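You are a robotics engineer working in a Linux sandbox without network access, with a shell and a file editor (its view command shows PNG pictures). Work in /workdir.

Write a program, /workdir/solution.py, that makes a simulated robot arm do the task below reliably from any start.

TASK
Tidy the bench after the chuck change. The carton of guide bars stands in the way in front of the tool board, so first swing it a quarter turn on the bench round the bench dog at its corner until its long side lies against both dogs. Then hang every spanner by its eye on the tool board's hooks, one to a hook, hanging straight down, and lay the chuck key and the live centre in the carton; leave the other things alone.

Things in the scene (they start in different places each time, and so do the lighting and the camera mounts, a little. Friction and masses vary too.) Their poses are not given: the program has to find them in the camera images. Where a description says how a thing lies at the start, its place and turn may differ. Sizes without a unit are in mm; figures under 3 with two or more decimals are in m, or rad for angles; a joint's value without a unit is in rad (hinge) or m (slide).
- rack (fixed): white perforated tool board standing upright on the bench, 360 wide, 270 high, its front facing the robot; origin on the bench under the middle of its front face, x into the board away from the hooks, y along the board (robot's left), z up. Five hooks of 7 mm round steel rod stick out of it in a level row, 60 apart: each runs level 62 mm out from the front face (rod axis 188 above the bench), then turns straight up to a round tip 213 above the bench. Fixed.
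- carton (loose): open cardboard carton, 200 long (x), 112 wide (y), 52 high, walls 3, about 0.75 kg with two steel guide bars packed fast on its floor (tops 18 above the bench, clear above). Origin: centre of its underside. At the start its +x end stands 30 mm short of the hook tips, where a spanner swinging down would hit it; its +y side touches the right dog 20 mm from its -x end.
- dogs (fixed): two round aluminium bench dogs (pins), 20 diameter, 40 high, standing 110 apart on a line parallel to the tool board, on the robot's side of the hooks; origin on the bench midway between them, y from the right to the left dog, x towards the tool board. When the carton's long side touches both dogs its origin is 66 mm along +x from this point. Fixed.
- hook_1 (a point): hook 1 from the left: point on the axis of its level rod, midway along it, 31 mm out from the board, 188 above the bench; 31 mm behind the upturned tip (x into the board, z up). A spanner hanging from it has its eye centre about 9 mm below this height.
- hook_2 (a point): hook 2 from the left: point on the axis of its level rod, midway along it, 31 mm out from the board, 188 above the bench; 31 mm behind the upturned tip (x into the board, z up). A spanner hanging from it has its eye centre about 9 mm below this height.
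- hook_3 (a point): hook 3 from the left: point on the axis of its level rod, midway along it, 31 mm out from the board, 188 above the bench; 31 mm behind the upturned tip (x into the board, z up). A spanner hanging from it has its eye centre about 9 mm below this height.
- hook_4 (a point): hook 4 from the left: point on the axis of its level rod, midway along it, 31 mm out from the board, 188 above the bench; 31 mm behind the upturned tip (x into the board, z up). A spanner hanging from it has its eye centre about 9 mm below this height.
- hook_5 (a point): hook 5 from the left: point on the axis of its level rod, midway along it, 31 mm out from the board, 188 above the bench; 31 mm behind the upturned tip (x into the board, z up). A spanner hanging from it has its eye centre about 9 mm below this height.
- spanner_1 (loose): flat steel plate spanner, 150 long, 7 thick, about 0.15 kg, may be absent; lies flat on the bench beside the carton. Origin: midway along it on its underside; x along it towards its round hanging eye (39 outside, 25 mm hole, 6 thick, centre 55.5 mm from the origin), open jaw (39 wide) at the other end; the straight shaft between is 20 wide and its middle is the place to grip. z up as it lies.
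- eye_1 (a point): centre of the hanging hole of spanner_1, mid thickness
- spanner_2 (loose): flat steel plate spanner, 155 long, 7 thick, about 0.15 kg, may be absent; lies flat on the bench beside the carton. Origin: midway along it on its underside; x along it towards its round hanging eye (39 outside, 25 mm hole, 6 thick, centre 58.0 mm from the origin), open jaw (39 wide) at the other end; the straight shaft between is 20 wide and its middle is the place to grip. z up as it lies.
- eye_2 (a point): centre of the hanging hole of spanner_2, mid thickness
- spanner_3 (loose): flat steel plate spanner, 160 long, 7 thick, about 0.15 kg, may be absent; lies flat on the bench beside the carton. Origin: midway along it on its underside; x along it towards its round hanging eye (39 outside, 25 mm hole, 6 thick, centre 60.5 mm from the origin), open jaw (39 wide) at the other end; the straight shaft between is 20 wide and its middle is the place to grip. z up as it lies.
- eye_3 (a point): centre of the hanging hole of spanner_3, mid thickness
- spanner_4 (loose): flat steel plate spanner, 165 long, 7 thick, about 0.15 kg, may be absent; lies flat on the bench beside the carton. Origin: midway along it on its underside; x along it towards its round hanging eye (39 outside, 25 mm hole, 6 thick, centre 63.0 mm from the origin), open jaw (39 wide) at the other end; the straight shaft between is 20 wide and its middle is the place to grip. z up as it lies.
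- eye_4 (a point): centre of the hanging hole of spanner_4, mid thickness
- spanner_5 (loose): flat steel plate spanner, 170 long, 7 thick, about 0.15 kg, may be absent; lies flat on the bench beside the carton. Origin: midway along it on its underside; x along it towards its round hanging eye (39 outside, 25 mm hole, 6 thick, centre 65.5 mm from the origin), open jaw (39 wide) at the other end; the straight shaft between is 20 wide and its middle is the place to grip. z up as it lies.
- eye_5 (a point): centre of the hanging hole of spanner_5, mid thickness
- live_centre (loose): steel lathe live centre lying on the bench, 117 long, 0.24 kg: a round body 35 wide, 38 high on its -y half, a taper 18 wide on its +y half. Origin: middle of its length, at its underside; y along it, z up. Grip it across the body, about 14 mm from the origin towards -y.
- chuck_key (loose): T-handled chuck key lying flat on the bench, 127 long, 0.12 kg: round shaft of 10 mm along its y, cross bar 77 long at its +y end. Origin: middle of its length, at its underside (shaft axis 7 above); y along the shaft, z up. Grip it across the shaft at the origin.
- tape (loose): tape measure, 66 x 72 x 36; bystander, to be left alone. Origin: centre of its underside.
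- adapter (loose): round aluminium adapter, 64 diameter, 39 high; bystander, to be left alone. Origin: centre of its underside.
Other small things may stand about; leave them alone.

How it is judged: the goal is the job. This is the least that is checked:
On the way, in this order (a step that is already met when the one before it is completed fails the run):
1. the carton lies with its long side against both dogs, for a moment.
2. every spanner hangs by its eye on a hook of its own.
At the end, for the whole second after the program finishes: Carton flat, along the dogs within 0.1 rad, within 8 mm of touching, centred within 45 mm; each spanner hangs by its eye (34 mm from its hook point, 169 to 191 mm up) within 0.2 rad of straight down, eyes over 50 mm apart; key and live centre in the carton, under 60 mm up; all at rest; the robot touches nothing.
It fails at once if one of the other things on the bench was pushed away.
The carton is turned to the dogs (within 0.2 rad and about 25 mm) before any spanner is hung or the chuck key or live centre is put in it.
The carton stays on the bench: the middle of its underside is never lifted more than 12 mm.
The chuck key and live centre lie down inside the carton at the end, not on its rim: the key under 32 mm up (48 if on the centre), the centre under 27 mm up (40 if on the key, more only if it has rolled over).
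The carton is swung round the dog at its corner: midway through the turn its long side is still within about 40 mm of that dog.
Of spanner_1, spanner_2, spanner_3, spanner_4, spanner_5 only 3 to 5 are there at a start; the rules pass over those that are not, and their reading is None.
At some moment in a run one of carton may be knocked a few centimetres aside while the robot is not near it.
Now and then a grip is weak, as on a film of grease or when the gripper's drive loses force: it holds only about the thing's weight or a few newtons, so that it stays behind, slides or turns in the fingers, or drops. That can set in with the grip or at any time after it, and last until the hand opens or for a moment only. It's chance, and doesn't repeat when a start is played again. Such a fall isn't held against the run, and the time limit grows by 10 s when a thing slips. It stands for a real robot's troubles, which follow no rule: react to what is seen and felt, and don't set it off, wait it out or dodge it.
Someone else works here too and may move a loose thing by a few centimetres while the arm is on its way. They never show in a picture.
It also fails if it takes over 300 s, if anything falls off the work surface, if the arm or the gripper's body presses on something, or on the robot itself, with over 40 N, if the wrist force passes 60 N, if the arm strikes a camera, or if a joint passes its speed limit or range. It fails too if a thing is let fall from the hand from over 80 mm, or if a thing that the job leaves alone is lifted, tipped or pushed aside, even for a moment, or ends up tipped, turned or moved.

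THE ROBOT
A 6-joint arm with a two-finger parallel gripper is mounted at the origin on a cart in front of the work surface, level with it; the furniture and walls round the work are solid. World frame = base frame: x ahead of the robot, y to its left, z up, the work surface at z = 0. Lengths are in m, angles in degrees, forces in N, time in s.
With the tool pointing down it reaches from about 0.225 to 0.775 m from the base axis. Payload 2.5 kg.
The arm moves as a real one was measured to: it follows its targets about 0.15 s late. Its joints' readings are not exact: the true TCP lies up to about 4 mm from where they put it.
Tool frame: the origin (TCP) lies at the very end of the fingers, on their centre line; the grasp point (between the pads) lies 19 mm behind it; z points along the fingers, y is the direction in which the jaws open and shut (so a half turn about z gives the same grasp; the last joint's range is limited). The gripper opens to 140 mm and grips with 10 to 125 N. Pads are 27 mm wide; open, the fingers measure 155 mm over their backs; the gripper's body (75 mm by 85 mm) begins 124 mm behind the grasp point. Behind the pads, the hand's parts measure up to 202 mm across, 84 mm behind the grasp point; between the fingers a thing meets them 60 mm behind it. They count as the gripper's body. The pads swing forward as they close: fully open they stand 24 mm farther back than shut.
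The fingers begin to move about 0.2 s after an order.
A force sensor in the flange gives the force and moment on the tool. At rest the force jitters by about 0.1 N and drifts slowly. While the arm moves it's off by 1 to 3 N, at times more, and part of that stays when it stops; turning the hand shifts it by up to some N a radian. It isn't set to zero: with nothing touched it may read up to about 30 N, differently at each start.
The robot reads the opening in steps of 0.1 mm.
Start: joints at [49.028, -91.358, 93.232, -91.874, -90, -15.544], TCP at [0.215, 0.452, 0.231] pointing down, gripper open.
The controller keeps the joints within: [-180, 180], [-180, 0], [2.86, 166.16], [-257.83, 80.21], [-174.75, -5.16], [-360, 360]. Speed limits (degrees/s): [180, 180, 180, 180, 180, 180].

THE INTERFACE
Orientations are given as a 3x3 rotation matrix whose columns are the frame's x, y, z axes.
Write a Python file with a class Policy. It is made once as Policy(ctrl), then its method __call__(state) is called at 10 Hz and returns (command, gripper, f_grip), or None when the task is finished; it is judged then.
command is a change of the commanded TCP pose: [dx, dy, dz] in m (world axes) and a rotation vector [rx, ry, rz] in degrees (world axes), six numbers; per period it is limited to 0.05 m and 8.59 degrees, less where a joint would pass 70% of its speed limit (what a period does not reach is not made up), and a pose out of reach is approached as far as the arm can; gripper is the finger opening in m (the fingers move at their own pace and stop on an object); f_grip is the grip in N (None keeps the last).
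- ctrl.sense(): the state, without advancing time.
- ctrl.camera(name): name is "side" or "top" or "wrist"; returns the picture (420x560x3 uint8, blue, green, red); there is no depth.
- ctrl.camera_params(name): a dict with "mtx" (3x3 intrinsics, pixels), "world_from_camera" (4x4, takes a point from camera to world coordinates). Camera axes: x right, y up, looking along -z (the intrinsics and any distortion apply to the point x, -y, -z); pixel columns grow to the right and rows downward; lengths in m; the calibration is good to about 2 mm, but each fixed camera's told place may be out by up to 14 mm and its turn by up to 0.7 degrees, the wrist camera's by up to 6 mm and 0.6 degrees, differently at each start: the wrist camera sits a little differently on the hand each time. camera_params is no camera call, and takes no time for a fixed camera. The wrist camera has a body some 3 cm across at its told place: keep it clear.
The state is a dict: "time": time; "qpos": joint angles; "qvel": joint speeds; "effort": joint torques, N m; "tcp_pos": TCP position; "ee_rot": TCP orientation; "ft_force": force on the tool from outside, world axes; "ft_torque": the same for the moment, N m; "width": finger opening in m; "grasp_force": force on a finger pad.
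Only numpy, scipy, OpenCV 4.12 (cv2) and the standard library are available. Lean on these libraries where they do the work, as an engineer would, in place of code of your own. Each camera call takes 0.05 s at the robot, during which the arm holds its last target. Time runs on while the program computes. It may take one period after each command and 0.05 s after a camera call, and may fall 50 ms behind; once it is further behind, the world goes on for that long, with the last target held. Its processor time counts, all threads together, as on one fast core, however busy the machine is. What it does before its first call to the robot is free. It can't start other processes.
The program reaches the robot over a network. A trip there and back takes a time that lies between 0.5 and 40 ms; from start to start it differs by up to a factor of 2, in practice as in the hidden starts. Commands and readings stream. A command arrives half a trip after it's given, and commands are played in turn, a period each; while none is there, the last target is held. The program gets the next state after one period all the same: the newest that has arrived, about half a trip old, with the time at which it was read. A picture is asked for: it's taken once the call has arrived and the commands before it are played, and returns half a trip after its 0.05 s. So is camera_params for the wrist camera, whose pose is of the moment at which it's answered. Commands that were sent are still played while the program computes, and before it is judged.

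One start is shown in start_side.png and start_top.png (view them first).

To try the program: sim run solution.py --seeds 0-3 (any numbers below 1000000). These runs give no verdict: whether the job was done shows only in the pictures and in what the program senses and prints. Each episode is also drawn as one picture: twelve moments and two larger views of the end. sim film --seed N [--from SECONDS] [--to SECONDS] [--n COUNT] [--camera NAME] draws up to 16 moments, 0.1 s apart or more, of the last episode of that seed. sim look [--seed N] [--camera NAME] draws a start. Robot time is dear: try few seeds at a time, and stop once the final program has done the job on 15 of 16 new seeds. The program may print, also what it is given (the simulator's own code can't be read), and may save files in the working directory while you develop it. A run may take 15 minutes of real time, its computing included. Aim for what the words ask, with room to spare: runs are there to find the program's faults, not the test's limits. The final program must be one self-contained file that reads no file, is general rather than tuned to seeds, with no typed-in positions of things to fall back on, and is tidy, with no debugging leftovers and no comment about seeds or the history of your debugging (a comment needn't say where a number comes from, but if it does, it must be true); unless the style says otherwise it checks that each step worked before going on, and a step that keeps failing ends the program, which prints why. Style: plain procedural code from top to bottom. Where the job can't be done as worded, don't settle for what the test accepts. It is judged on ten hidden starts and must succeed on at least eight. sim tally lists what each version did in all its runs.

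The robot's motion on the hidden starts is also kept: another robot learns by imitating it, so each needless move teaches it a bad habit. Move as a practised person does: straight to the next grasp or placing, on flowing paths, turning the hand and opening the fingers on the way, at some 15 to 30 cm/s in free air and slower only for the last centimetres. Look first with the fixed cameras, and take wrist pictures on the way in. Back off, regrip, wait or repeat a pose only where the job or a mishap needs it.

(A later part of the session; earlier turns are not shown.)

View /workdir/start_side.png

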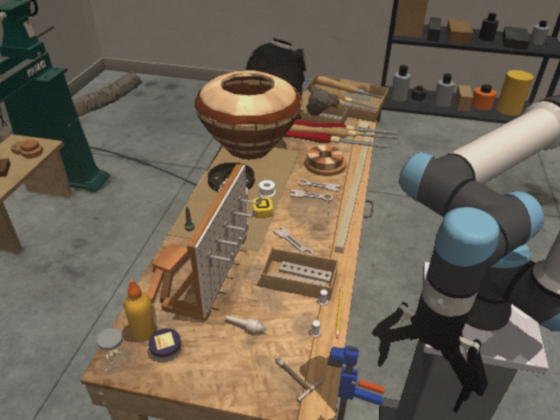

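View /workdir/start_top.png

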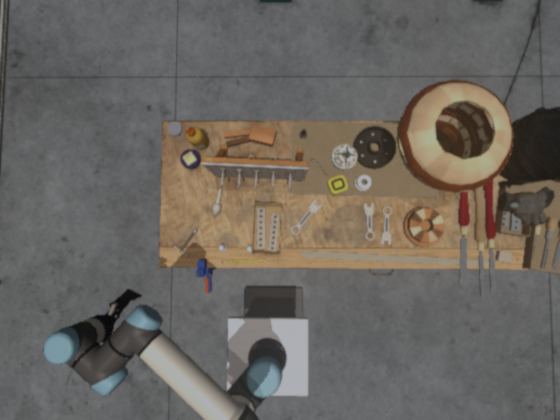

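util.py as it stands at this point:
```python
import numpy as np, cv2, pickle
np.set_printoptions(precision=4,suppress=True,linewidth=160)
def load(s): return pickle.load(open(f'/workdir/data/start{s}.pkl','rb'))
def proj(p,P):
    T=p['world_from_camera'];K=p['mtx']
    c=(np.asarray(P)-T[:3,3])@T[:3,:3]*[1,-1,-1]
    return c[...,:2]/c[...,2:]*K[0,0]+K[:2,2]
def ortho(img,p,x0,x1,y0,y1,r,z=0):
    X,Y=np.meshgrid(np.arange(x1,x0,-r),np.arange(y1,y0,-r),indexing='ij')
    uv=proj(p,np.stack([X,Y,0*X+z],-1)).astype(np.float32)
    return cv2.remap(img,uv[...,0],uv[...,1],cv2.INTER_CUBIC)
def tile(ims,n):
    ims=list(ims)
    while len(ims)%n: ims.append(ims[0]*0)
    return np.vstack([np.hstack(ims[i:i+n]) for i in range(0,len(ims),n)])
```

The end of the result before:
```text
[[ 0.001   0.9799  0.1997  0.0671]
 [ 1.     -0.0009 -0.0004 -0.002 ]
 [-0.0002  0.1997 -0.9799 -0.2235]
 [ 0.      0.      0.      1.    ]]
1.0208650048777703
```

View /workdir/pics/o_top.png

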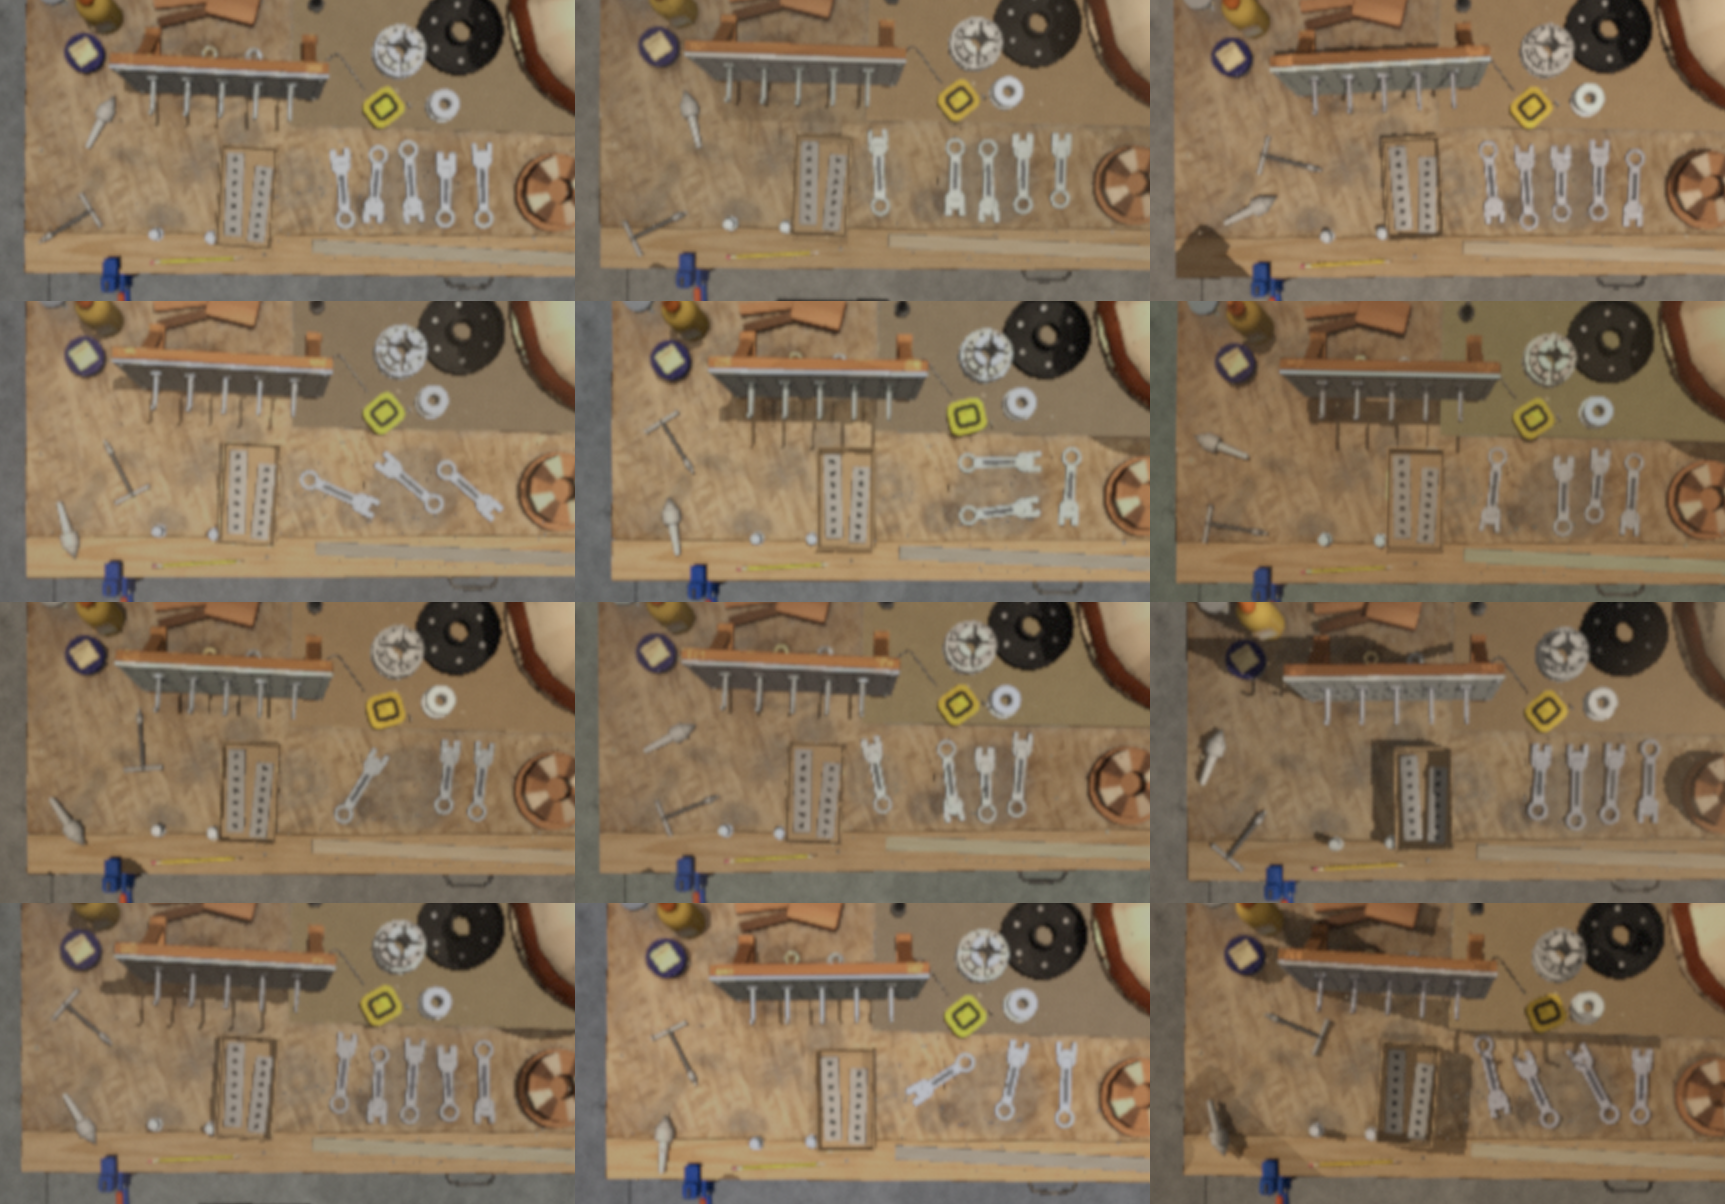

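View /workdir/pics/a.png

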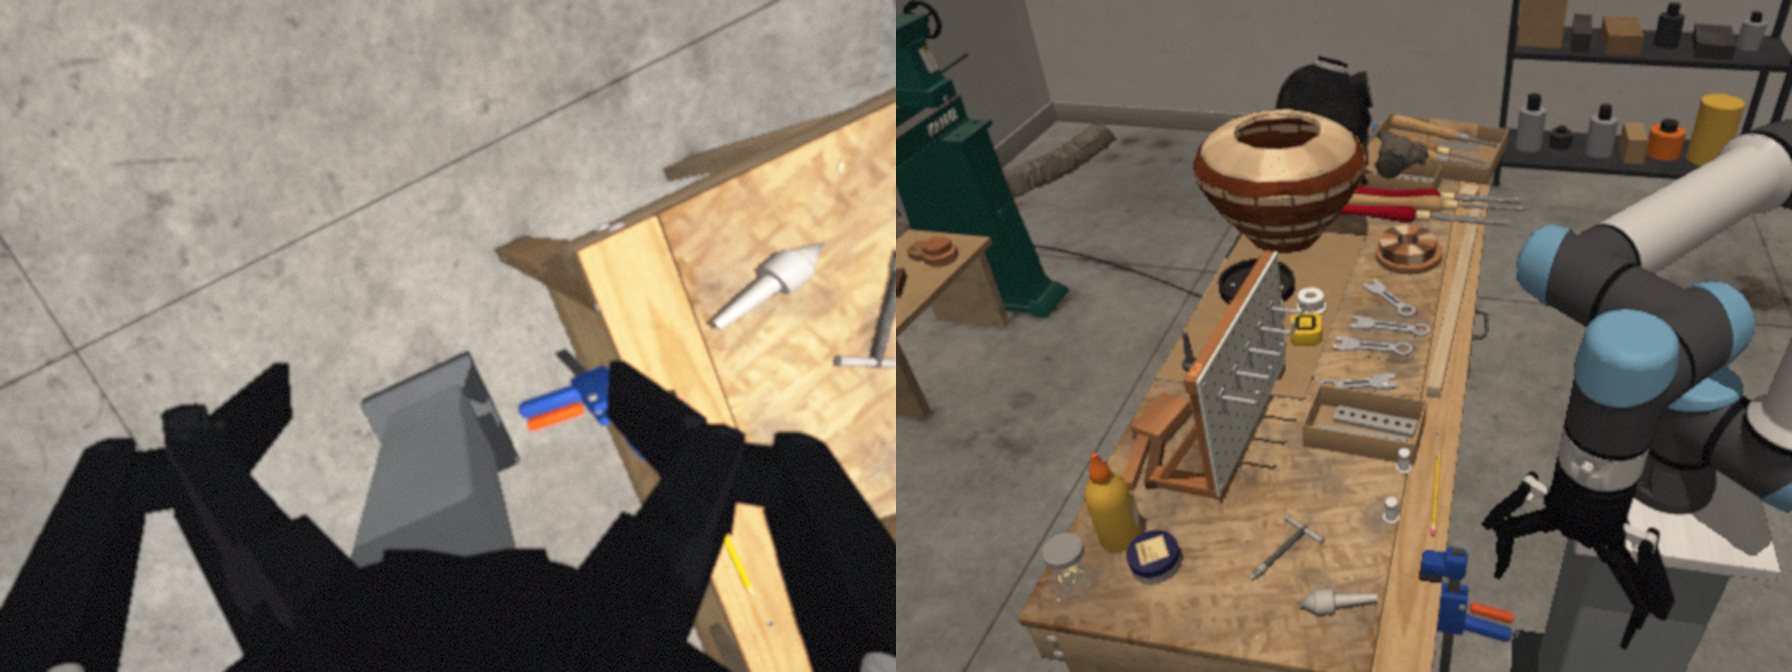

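```bash
cd /workdir; cat > ex1.py <<'E'
import numpy as np, cv2, pickle
from scipy.spatial.transform import Rotation as Ro
def rot(p): return Ro.from_euler('ZYX',[p[3],-p[4],180],degrees=True).as_matrix()
class Policy:
    def __init__(s,c): s.c=c; s.g=None; s.log=[]; s.pics=[]; s.w=.14; s.f=40
    def __call__(s,st):
        s.st=st
        if s.g is None:
            R=st['ee_rot']; s.ref=np.r_[st['tcp_pos'],np.degrees(np.arctan2(R[1,0],R[0,0])),0]; s.q=[s.ref]*4; s.cmd=s.ref; s.g=s.main()
        r=next(s.g,None); s.log.append((st,s.cmd,s.w))
        if r is None: pickle.dump((s.log,s.pics),open('/workdir/data/ex1.pkl','wb'))
        return r
    def step(s,p):
        s.ref=p; s.q=s.q[1:]+[p]; n=np.mean(s.q,0)
        d=np.r_[n[:3]-s.cmd[:3],Ro.from_matrix(rot(n)@rot(s.cmd).T).as_rotvec(degrees=True)]; s.cmd=n
        yield d,s.w,s.f
    def go(s,p,v=.25,shoot=0):
        p=np.array(p,float);a=s.ref;n=int(np.ceil(max(np.linalg.norm(p[:3]-a[:3])/v,np.linalg.norm(p[3:]-a[3:])/60)*10))
        for i in range(n):
            yield from s.step(a+(p-a)*(i+1)/n)
            if shoot and i%shoot==shoot-1: s.snap('mv',('wrist',))
    def wait(s,n=8):
        for i in range(n): yield from s.step(s.ref)
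    def snap(s,tag,cams=('wrist','top','side')):
        for c in cams:
            s0=s.c.sense(); im=s.c.camera(c); s1=s.c.sense(); p=s.c.camera_params(c); s2=s.c.sense()
            s.pics.append(dict(tag=tag,cam=c,im=im,p=p,s0=s0,s1=s1,s2=s2))
    def main(s):
        s.snap('start')
        for tag,p in [('kc',[.5,.3,.12,30,0]),('carton',[.5,.05,.12,0,0])]:
            yield from s.go(p); yield from s.wait(); s.snap(tag)
        for w in (.1,.06,.04,.02,0):
            s.w=w; yield from s.wait(10); s.snap('w%g'%w)
        s.w=.045
        for tag,p in [('hooks',[.56,.02,.24,0,0]),('hooks2',[.6,-.05,.21,0,10]),('sp',[.52,-.27,.15,0,0])]:
            yield from s.go(p); yield from s.wait(); s.snap(tag)
        yield from s.go([.52,-.42,.15,0,0],.15,3); yield from s.wait(); s.snap('sp2')
        yield from s.go([.52,-.27,.06,0,-20],.15,3); yield from s.wait(); s.snap('sp3')
        yield from s.go([.47,-.21,.05,0,0]);yield from s.go([.47,-.21,.01,0,0],.1); yield from s.wait()
        f0=s.st['ft_force']
        for i in range(60):
            yield from s.step(s.ref-[0,0,.0005,0,0])
            print(round(s.cmd[2],4),s.st['tcp_pos'][2].round(4),(s.st['ft_force']-f0).round(1),s.st['width'])
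            if (s.st['ft_force']-f0)[2]>12: break
        s.ref=s.cmd; s.q=[s.cmd]*4
        for i in range(6):
            yield from s.wait(1);print(round(s.cmd[2],4),s.st['tcp_pos'][2].round(4),(s.st['ft_force']-f0).round(1),s.st['width'])
        yield from s.go([.5,-.21,.15,0,0]); yield from s.go([.62,-.05,.125,0,68]); yield from s.wait(); s.snap('hang'); print(s.st['qpos'])
E
sim run ex1.py --seeds 0; python3 - <<'E'
from util import *
log,pics=pickle.load(open('data/ex1.pkl','rb'))
w=[p for p in pics if p['cam']=='wrist']
for p in w: print(p['tag'],p['s0']['time'],p['s1']['time'],p['s2']['time'])
cv2.imwrite('pics/a.png',tile([p['im'] for p in w if p['tag'] in('kc','carton','w0.06','w0.02','w0','hooks','hooks2','sp','sp2','sp3','hang')]+[[p for p in w if p['tag']=='mv'][1]['im']],3))
E
```

View /workdir/pics/a.png

```text
seed 0: ran (28.27 s, 0.07 s of it while the program computed)
  peaks (forces smoothed over 0.04 s; joint_speed as a share of its limit): {'wrist_N': 28.8, 'joint_speed': 0.7}
  printed:
    0.0099 0.01 [0.1 0.  0.2] 0.045024
    0.0096 0.0099 [0.1 0.3 0.4] 0.045024
    0.0093 0.0097 [ 0.   0.8 -0.2] 0.045024
    0.0088 0.0094 [ 0.2  0.5 -0. ] 0.045024
    0.0082 0.009 [ 0.2  0.6 -0.4] 0.045024
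    0.0078 0.0085 [0.3 0.8 0.1] 0.045024
    0.0072 0.008 [0.5 0.1 0.1] 0.045024
    0.0067 0.0075 [0.6 0.8 0.1] 0.045024
    0.0062 0.007 [0.2 0.6 0.4] 0.045024
    0.0057 0.0065 [0.  0.5 0.1] 0.045024
    0.0052 0.006 [ 0.2  0.4 -0. ] 0.045024
    0.0047 0.0055 [0.1 0.8 0.5] 0.045024
    0.0042 0.005 [0.5 0.9 0.1] 0.045024
    0.0037 0.0045 [ 0.6 -0.   0.1] 0.045024
    0.0032 0.004 [0.2 0.2 0.1] 0.045024
    0.0027 0.0035 [-0.   0.5  0.2] 0.045024
    0.0022 0.003 [ 0.8  0.7 -0.1] 0.045024
    0.0017 0.0025 [-0.1  0.7 -0. ] 0.045024
    0.0012 0.002 [ 0.1 -0.3  0.4] 0.045024
    0.0007 0.0015 [0.  0.1 0.4] 0.045024
    0.0002 0.001 [0.1 0.2 0.2] 0.045024
    -0.0003 0.0006 [-2.   1.7  7. ] 0.045024
    -0.0008 0.0005 [-5.6  4.2 16.2] 0.045024
    -0.0008 0.0004 [-8.6  6.4 23.6] 0.045024
    -0.0008 0.0004 [-9.7  7.  25.4] 0.045024
    -0.0008 0.0004 [-9.8  7.  25.9] 0.045024
    -0.0008 0.0003 [-10.2   6.9  26. ] 0.045024
    -0.0008 0.0004 [-9.7  7.4 26.2] 0.045024
    -0.0008 0.0003 [-10.1   6.9  26. ] 0.045024
    [ -36.10802943  -69.73194305  147.58659417 -228.82398811  -57.54100545
      -16.59194101]
seed 0 drawn, picture: /workdir/pics/film_27_0.png
1 run
start 0.0 0.05 0.05
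kc 2.35 2.4083 2.4083
carton 4.3083 4.3583 4.3583
w0.1 5.4583 5.5083 5.5083
w0.06 6.6167 6.6667 6.6667
w0.04 7.7667 7.8167 7.8167
w0.02 8.925 8.975 8.975
w0 10.075 10.125 10.125
hooks 11.625 11.6833 11.6833
hooks2 12.9833 13.0333 13.0333
sp 14.9333 14.9833 14.9833
mv 15.3917 15.4417 15.4417
mv 15.7417 15.7917 15.7917
mv 16.0917 16.1417 16.1417
sp2 17.0417 17.0917 17.1
mv 17.5 17.55 17.55
mv 17.85 17.9 17.9
mv 18.2 18.25 18.25
mv 18.55 18.6 18.6083
sp3 19.4083 19.4583 19.4583
hang 26.7583 26.8083 26.8083
```

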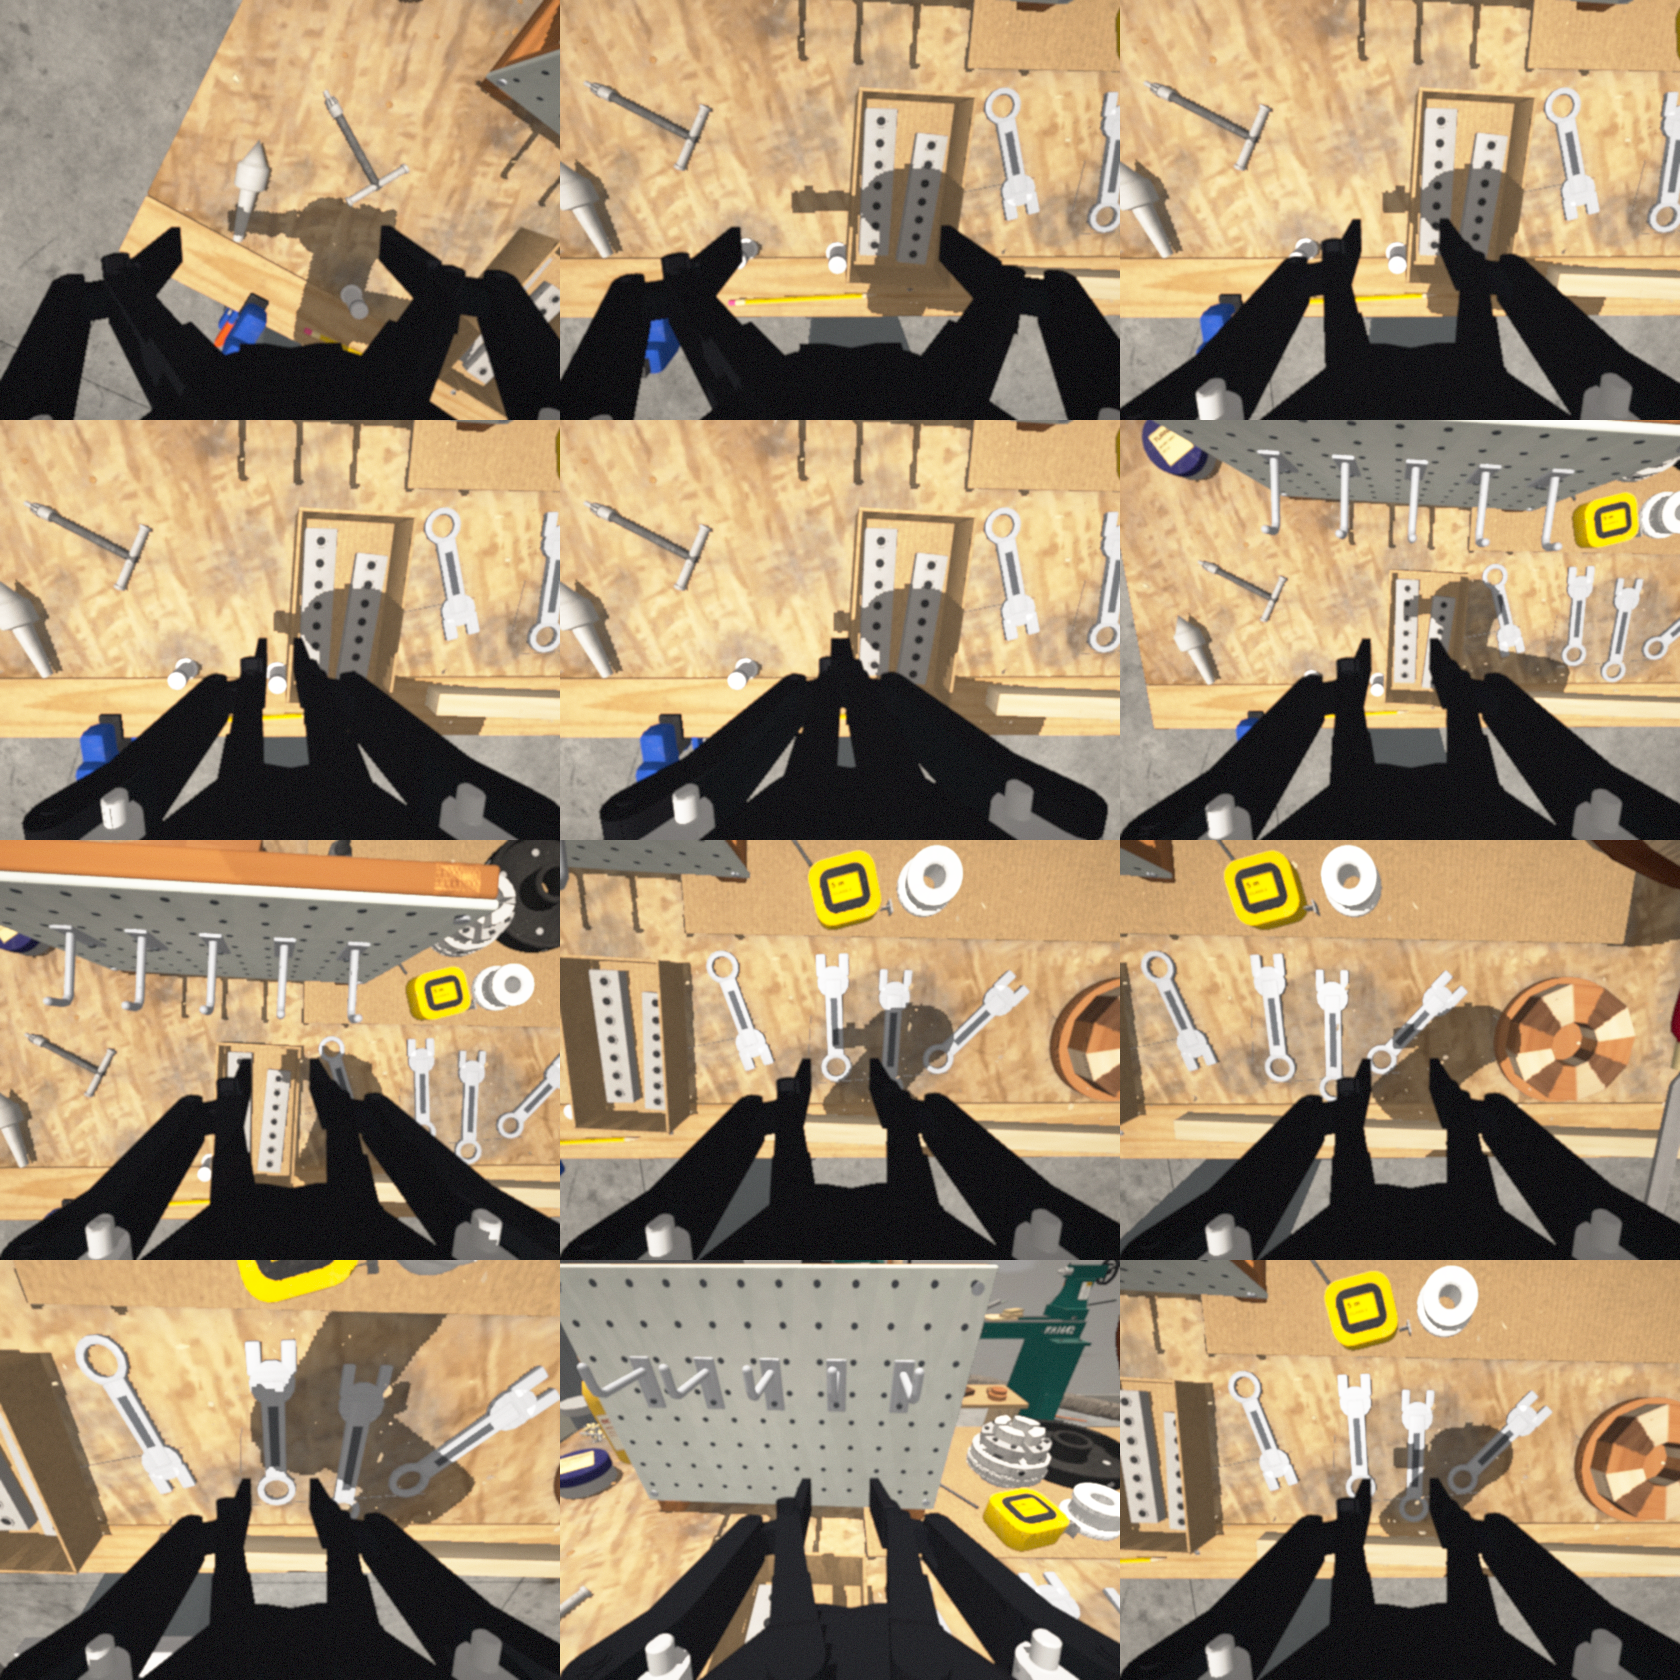

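```bash
cd /workdir; python3 - <<'E'
from util import *
log,pics=pickle.load(open('data/ex1.pkl','rb'))
w=[p for p in pics if p['cam']=='wrist']; W={p['tag']:p for p in w}
def fk(q):
    T=np.eye(4)
    for t,d,a,al in zip(np.radians(q),[.1625,0,0,.1333,.0997,.0996],[0,-.425,-.3922,0,0,0],np.radians([90,0,0,90,-90,0])):
        c,s,ca,sa=np.cos(t),np.sin(t),np.cos(al),np.sin(al)
        T=T@np.array([[c,-s*ca,s*sa,a*c],[s,c*ca,-c*sa,a*s],[0,sa,ca,d],[0,0,0,1]])
    return np.diag([-1,-1,1,1])@T
for st,_,_ in log[::50]+log[-1:]:
    T=fk(st['qpos']);print(T[:3,:3].T@(st['tcp_pos']-T[:3,3]),(T[:3,:3].T@st['ee_rot']).ravel())
for st,c,wd in log[:60]: print(round(st['time'],3),c[:3],st['tcp_pos'],wd,round(st['width'],4),round(st['grasp_force'],1),st['ft_force'].round(1))
off=np.array([.0671,-.002,-.2235])
for p in w[10:-1]:
    im=p['im'].astype(int); m=((im[...,0]<50)&(im[...,1]>170)).astype(np.uint8)
    o=ortho(p['im'],p['p'],.62,.74,-.36,-.2,.0005,.036).astype(int); m=((o[...,0]<70)&(o[...,1]>200))
    print(p['tag'],[(p[s]['tcp_pos']+p[s]['ee_rot']@off)[1].round(4) for s in('s0','s1','s2')],p['p']['world_from_camera'][1,3].round(4),np.argwhere(m).mean(0)/2)
a=ortho(W['sp3']['im'],W['sp3']['p'],.45,.65,-.37,-.1,.00025,.007)
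b=cv2.resize(W['start']['im'][210:290,150:410],None,fx=4.1538,fy=4.1538,interpolation=cv2.INTER_CUBIC)
cv2.imwrite('pics/a.png',np.vstack([a[:,:1080],b[:,:1080]]))
cv2.imwrite('pics/b.png',np.hstack([ortho(W['kc']['im'],W['kc']['p'],.4,.68,.15,.42,.0004,.01),ortho(W['hooks']['im'],W['hooks']['p'],.4,.68,-.11,.09,.0004,.018),ortho(W['carton']['im'],W['carton']['p'],.4,.68,-.11,.09,.0004,.018)]))
E
```

View /workdir/pics/a.png

View /workdir/pics/b.png

```text
[-0.0006 -0.0003  0.2438] [ 0.  1.  0. -1.  0. -0. -0. -0.  1.]
[-0.0007 -0.0002  0.2437] [ 0.  1. -0. -1.  0. -0. -0.  0.  1.]
[-0.0007 -0.0002  0.2438] [ 0.  1. -0. -1.  0.  0.  0.  0.  1.]
[-0.0004 -0.0006  0.2437] [ 0.  1.  0. -1.  0. -0. -0. -0.  1.]
[-0.0005 -0.0005  0.2436] [ 0.  1. -0. -1.  0. -0. -0. -0.  1.]
[-0.0005 -0.0011  0.2443] [ 0.  1. -0. -1.  0. -0. -0. -0.  1.]
0.0 [0.2198 0.4489 0.2292] [0.2147 0.4516 0.2312] 0.14 0.14 0.0 [  4.7   8.6 -14.3]
0.25 [0.23   0.4434 0.2252] [0.2152 0.4513 0.2311] 0.14 0.14 0.0 [  4.    8.5 -14.3]
0.35 [0.2453 0.4353 0.2193] [0.2187 0.4495 0.2297] 0.14 0.14 0.0 [  3.7  10.  -13.5]
0.45 [0.2656 0.4245 0.2113] [0.2267 0.4453 0.2266] 0.14 0.14 0.0 [  3.9   9.  -13.6]
0.55 [0.286  0.4137 0.2034] [0.2397 0.4386 0.2216] 0.14 0.14 0.0 [  3.7   9.3 -15.1]
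0.65 [0.3064 0.4028 0.1954] [0.2573 0.4295 0.2147] 0.14 0.14 0.0 [  4.3   9.9 -13.8]
0.75 [0.3268 0.392  0.1875] [0.2769 0.4191 0.2071] 0.14 0.14 0.0 [  3.9   8.2 -13.5]
0.85 [0.3472 0.3812 0.1796] [0.297  0.4085 0.1992] 0.14 0.14 0.0 [  5.8   7.6 -14.1]
0.95 [0.3675 0.3704 0.1716] [0.3173 0.3977 0.1913] 0.14 0.14 0.0 [  5.    7.5 -14.8]
1.05 [0.3879 0.3595 0.1637] [0.3377 0.3869 0.1834] 0.14 0.14 0.0 [  5.8   8.2 -14.6]
1.15 [0.4083 0.3487 0.1557] [0.358  0.3761 0.1755] 0.14 0.14 0.0 [  6.6   8.1 -14.5]
1.25 [0.4287 0.3379 0.1478] [0.3784 0.3652 0.1675] 0.14 0.14 0.0 [  6.    7.8 -14.2]
1.35 [0.4491 0.3271 0.1399] [0.3988 0.3544 0.1596] 0.14 0.14 0.0 [  6.3   8.2 -15.5]
1.45 [0.4694 0.3162 0.1319] [0.4191 0.3436 0.1517] 0.14 0.14 0.0 [  6.6   6.9 -14.6]
1.55 [0.4847 0.3081 0.126 ] [0.4395 0.3327 0.1438] 0.14 0.14 0.0 [  7.    8.2 -14.5]
1.65 [0.4949 0.3027 0.122 ] [0.4594 0.3221 0.136 ] 0.14 0.14 0.0 [  8.2   8.3 -14.4]
1.75 [0.5  0.3  0.12] [0.4762 0.313  0.1293] 0.14 0.14 0.0 [  8.3   7.7 -15.6]
1.85 [0.5  0.3  0.12] [0.4885 0.3062 0.1244] 0.14 0.14 0.0 [  8.9   6.9 -15.1]
1.95 [0.5  0.3  0.12] [0.4959 0.3022 0.1216] 0.14 0.14 0.0 [  9.1   7.2 -14.9]
2.05 [0.5  0.3  0.12] [0.4988 0.3006 0.1204] 0.14 0.14 0.0 [  8.2   6.9 -15.1]
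2.15 [0.5  0.3  0.12] [0.4997 0.3001 0.1201] 0.14 0.14 0.0 [  7.4   7.5 -15.5]
2.25 [0.5  0.3  0.12] [0.4999 0.3    0.12  ] 0.14 0.14 0.0 [  7.1   7.6 -15.1]
2.35 [0.5    0.2937 0.12  ] [0.5  0.3  0.12] 0.14 0.14 0.0 [  7.3   7.1 -14.7]
2.608 [0.5    0.2812 0.12  ] [0.5    0.2994 0.12  ] 0.14 0.14 0.0 [  7.9   7.7 -15.1]
2.708 [0.5    0.2625 0.12  ] [0.4999 0.2952 0.1199] 0.14 0.14 0.0 [  7.7   8.1 -15.1]
2.808 [0.5    0.2375 0.12  ] [0.5001 0.2853 0.12  ] 0.14 0.14 0.0 [  8.    7.8 -14.8]
2.908 [0.5    0.2125 0.12  ] [0.5002 0.2694 0.12  ] 0.14 0.14 0.0 [  8.7   7.  -14.7]
3.008 [0.5    0.1875 0.12  ] [0.5004 0.2479 0.1201] 0.14 0.14 0.0 [  7.    5.9 -14.3]
3.108 [0.5    0.1625 0.12  ] [0.5005 0.2239 0.1201] 0.14 0.14 0.0 [  9.5   7.7 -14.7]
3.208 [0.5    0.1375 0.12  ] [0.5005 0.1992 0.1201] 0.14 0.14 0.0 [  8.4   5.5 -14.8]
3.308 [0.5    0.1125 0.12  ] [0.5006 0.1742 0.1201] 0.14 0.14 0.0 [  9.6   4.9 -15.1]
3.408 [0.5    0.0875 0.12  ] [0.5006 0.1493 0.1201] 0.14 0.14 0.0 [  7.9   5.2 -14.5]
3.508 [0.5    0.0687 0.12  ] [0.5006 0.1243 0.1201] 0.14 0.14 0.0 [  9.9   5.7 -15.5]
3.608 [0.5    0.0562 0.12  ] [0.5006 0.0999 0.1201] 0.14 0.14 0.0 [  9.    4.6 -16.3]
3.708 [0.5  0.05 0.12] [0.5004 0.0792 0.1201] 0.14 0.14 0.0 [  9.4   3.1 -14.7]
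3.808 [0.5  0.05 0.12] [0.5003 0.064  0.1201] 0.14 0.14 0.0 [  9.6   3.2 -15.3]
3.908 [0.5  0.05 0.12] [0.5001 0.0549 0.12  ] 0.14 0.14 0.0 [ 10.    3.9 -15. ]
4.008 [0.5  0.05 0.12] [0.5    0.0514 0.12  ] 0.14 0.14 0.0 [  9.5   4.7 -14.5]
4.108 [0.5  0.05 0.12] [0.5    0.0504 0.12  ] 0.14 0.14 0.0 [  9.5   4.8 -14.4]
4.208 [0.5  0.05 0.12] [0.5    0.0501 0.12  ] 0.14 0.14 0.0 [  9.5   4.6 -14.6]
4.308 [0.5  0.05 0.12] [0.5  0.05 0.12] 0.1 0.14 0.0 [  9.8   4.6 -15.1]
4.558 [0.5  0.05 0.12] [0.5  0.05 0.12] 0.1 0.14 0.0 [  9.9   4.9 -14.7]
4.658 [0.5  0.05 0.12] [0.5  0.05 0.12] 0.1 0.14 0.0 [  9.6   4.7 -14.4]
4.758 [0.5  0.05 0.12] [0.5  0.05 0.12] 0.1 0.1177 0.0 [  9.7   4.7 -15.3]
4.858 [0.5  0.05 0.12] [0.5  0.05 0.12] 0.1 0.1001 0.0 [  9.4   4.7 -14.9]
4.958 [0.5  0.05 0.12] [0.5  0.05 0.12] 0.1 0.1 0.0 [  9.6   4.8 -14.8]
5.058 [0.5  0.05 0.12] [0.5  0.05 0.12] 0.1 0.1 0.0 [  9.5   4.8 -15. ]
5.158 [0.5  0.05 0.12] [0.5  0.05 0.12] 0.1 0.1 0.0 [  9.2   4.6 -14.8]
5.258 [0.5  0.05 0.12] [0.5  0.05 0.12] 0.1 0.1 0.0 [  9.6   4.7 -14.6]
5.358 [0.5  0.05 0.12] [0.5  0.05 0.12] 0.1 0.1 0.0 [  9.5   4.8 -14.3]
5.458 [0.5  0.05 0.12] [0.5  0.05 0.12] 0.06 0.1 0.0 [  9.4   4.3 -14.8]
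5.717 [0.5  0.05 0.12] [0.5  0.05 0.12] 0.06 0.1 0.0 [  9.5   5.1 -15.1]
5.817 [0.5  0.05 0.12] [0.5  0.05 0.12] 0.06 0.1 0.0 [  9.9   4.9 -14.6]
5.917 [0.5  0.05 0.12] [0.5  0.05 0.12] 0.06 0.0776 0.0 [  9.9   4.8 -14.9]
6.017 [0.5  0.05 0.12] [0.5  0.05 0.12] 0.06 0.0601 0.0 [  9.5   4.9 -14.8]
6.117 [0.5  0.05 0.12] [0.5  0.05 0.12] 0.06 0.06 0.0 [  9.6   4.7 -14.9]
6.217 [0.5  0.05 0.12] [0.5  0.05 0.12] 0.06 0.06 0.0 [  9.4   4.7 -14.8]
6.317 [0.5  0.05 0.12] [0.5  0.05 0.12] 0.06 0.06 0.0 [  9.8   4.6 -15. ]
6.417 [0.5  0.05 0.12] [0.5  0.05 0.12] 0.06 0.06 0.0 [  9.7   4.8 -15. ]
6.517 [0.5  0.05 0.12] [0.5  0.05 0.12] 0.06 0.06 0.0 [  9.7   4.6 -14.8]
sp [np.float64(-0.268), np.float64(-0.268), np.float64(-0.268)] -0.268 [54.7162 77.095 ]
mv [np.float64(-0.2767), np.float64(-0.281), np.float64(-0.281)] -0.281 [54.762  81.2734]
mv [np.float64(-0.3137), np.float64(-0.321), np.float64(-0.321)] -0.321 [54.857  84.0604]
mv [np.float64(-0.3586), np.float64(-0.3659), np.float64(-0.3659)] -0.3659 [54.8403 83.6462]
sp2 [np.float64(-0.418), np.float64(-0.418), np.float64(-0.418)] -0.418 [54.7229 75.6609]
mv [np.float64(-0.4107), np.float64(-0.4072), np.float64(-0.4072)] -0.4072 [56.5558 73.4706]
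mv [np.float64(-0.3799), np.float64(-0.3739), np.float64(-0.3739)] -0.3739 [63.9804 71.3907]
mv [np.float64(-0.3425), np.float64(-0.3364), np.float64(-0.3364)] -0.3365 [70.6082 72.1442]
mv [np.float64(-0.305), np.float64(-0.299), np.float64(-0.298)] -0.298 [77.2426 70.9054]
sp3 [np.float64(-0.268), np.float64(-0.268), np.float64(-0.268)] -0.268 [79.3911 77.5006]
```

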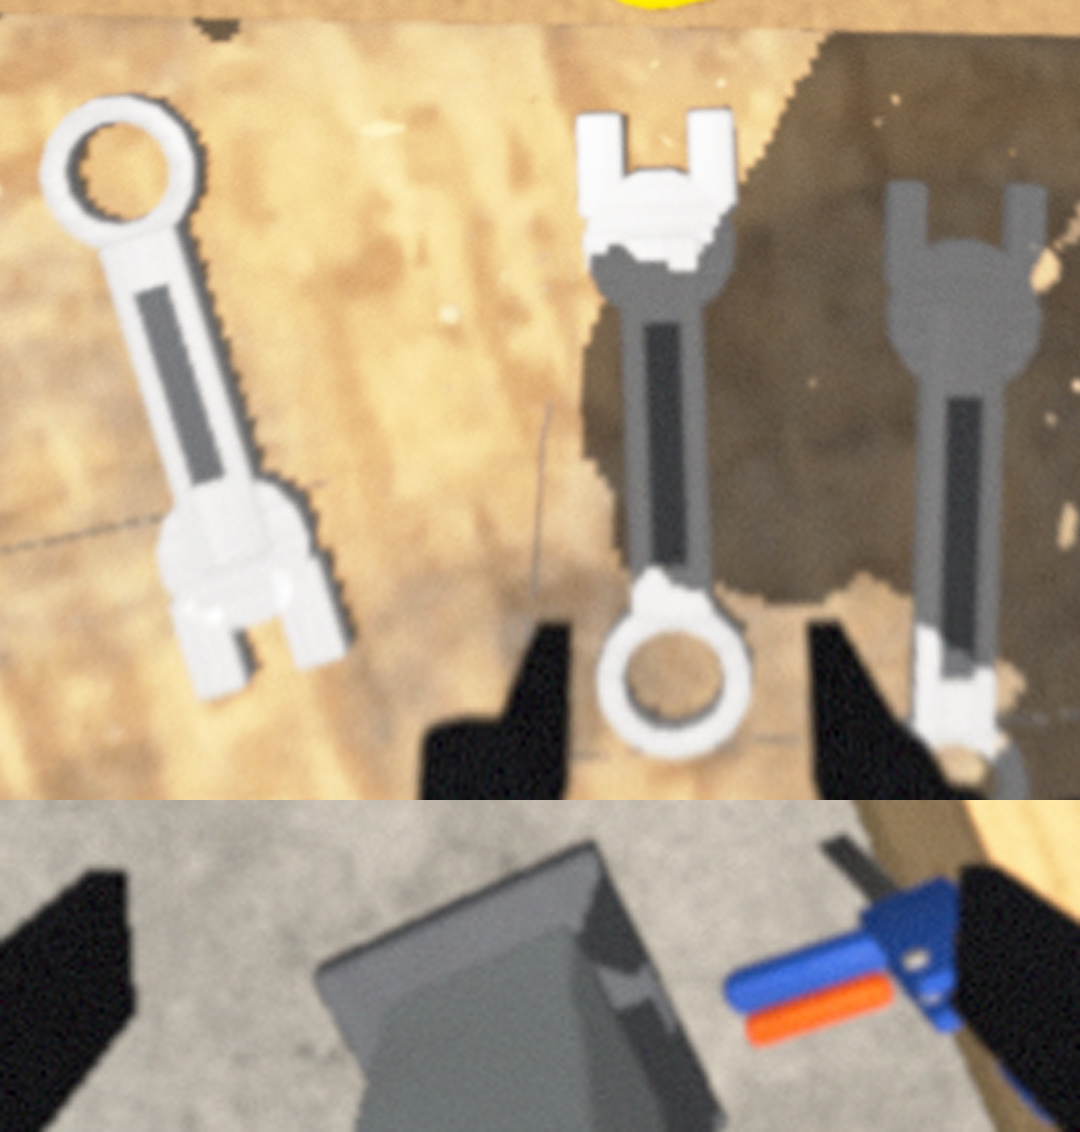

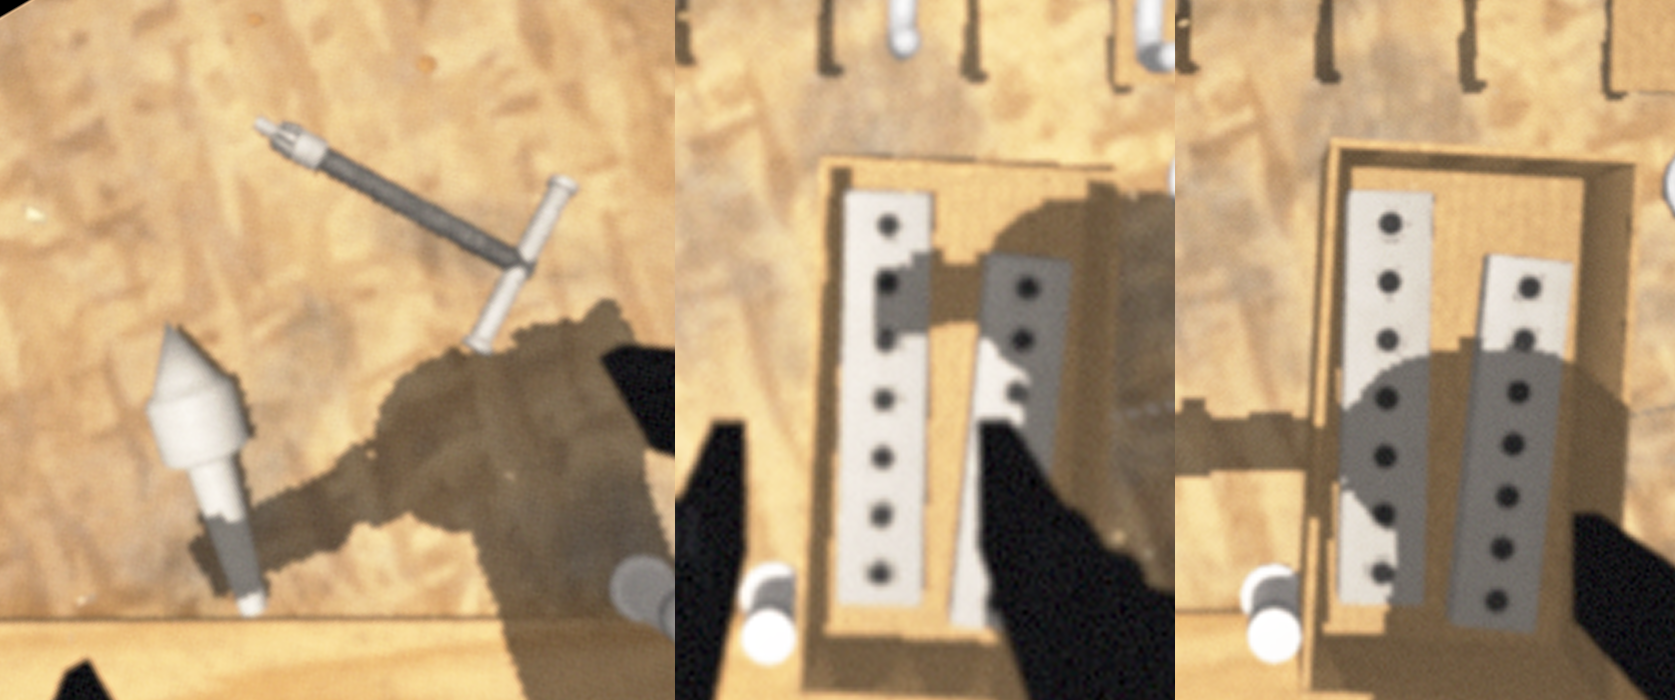

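```bash
cd /workdir; python3 - <<'E'
from util import *
log,pics=pickle.load(open('data/ex1.pkl','rb'))
W={p['tag']:p for p in pics if p['cam']=='wrist'}
p=W['w0.1'];q=W['carton']
ims=[ortho(np.maximum(p['im'],np.maximum(q['im'],W['w0']['im'])),p['p'],.4,.65,-.11,.08,.00025,z) for z in (.052,.018)]
for im in ims:
    im[::100,::2]=(255,0,0); im[::2,::100]=(255,0,0)
cv2.imwrite('pics/a.png',np.hstack(ims)); print(ims[0].shape)
E
```

View /workdir/pics/a.png

```text
(1000, 760, 3)
```

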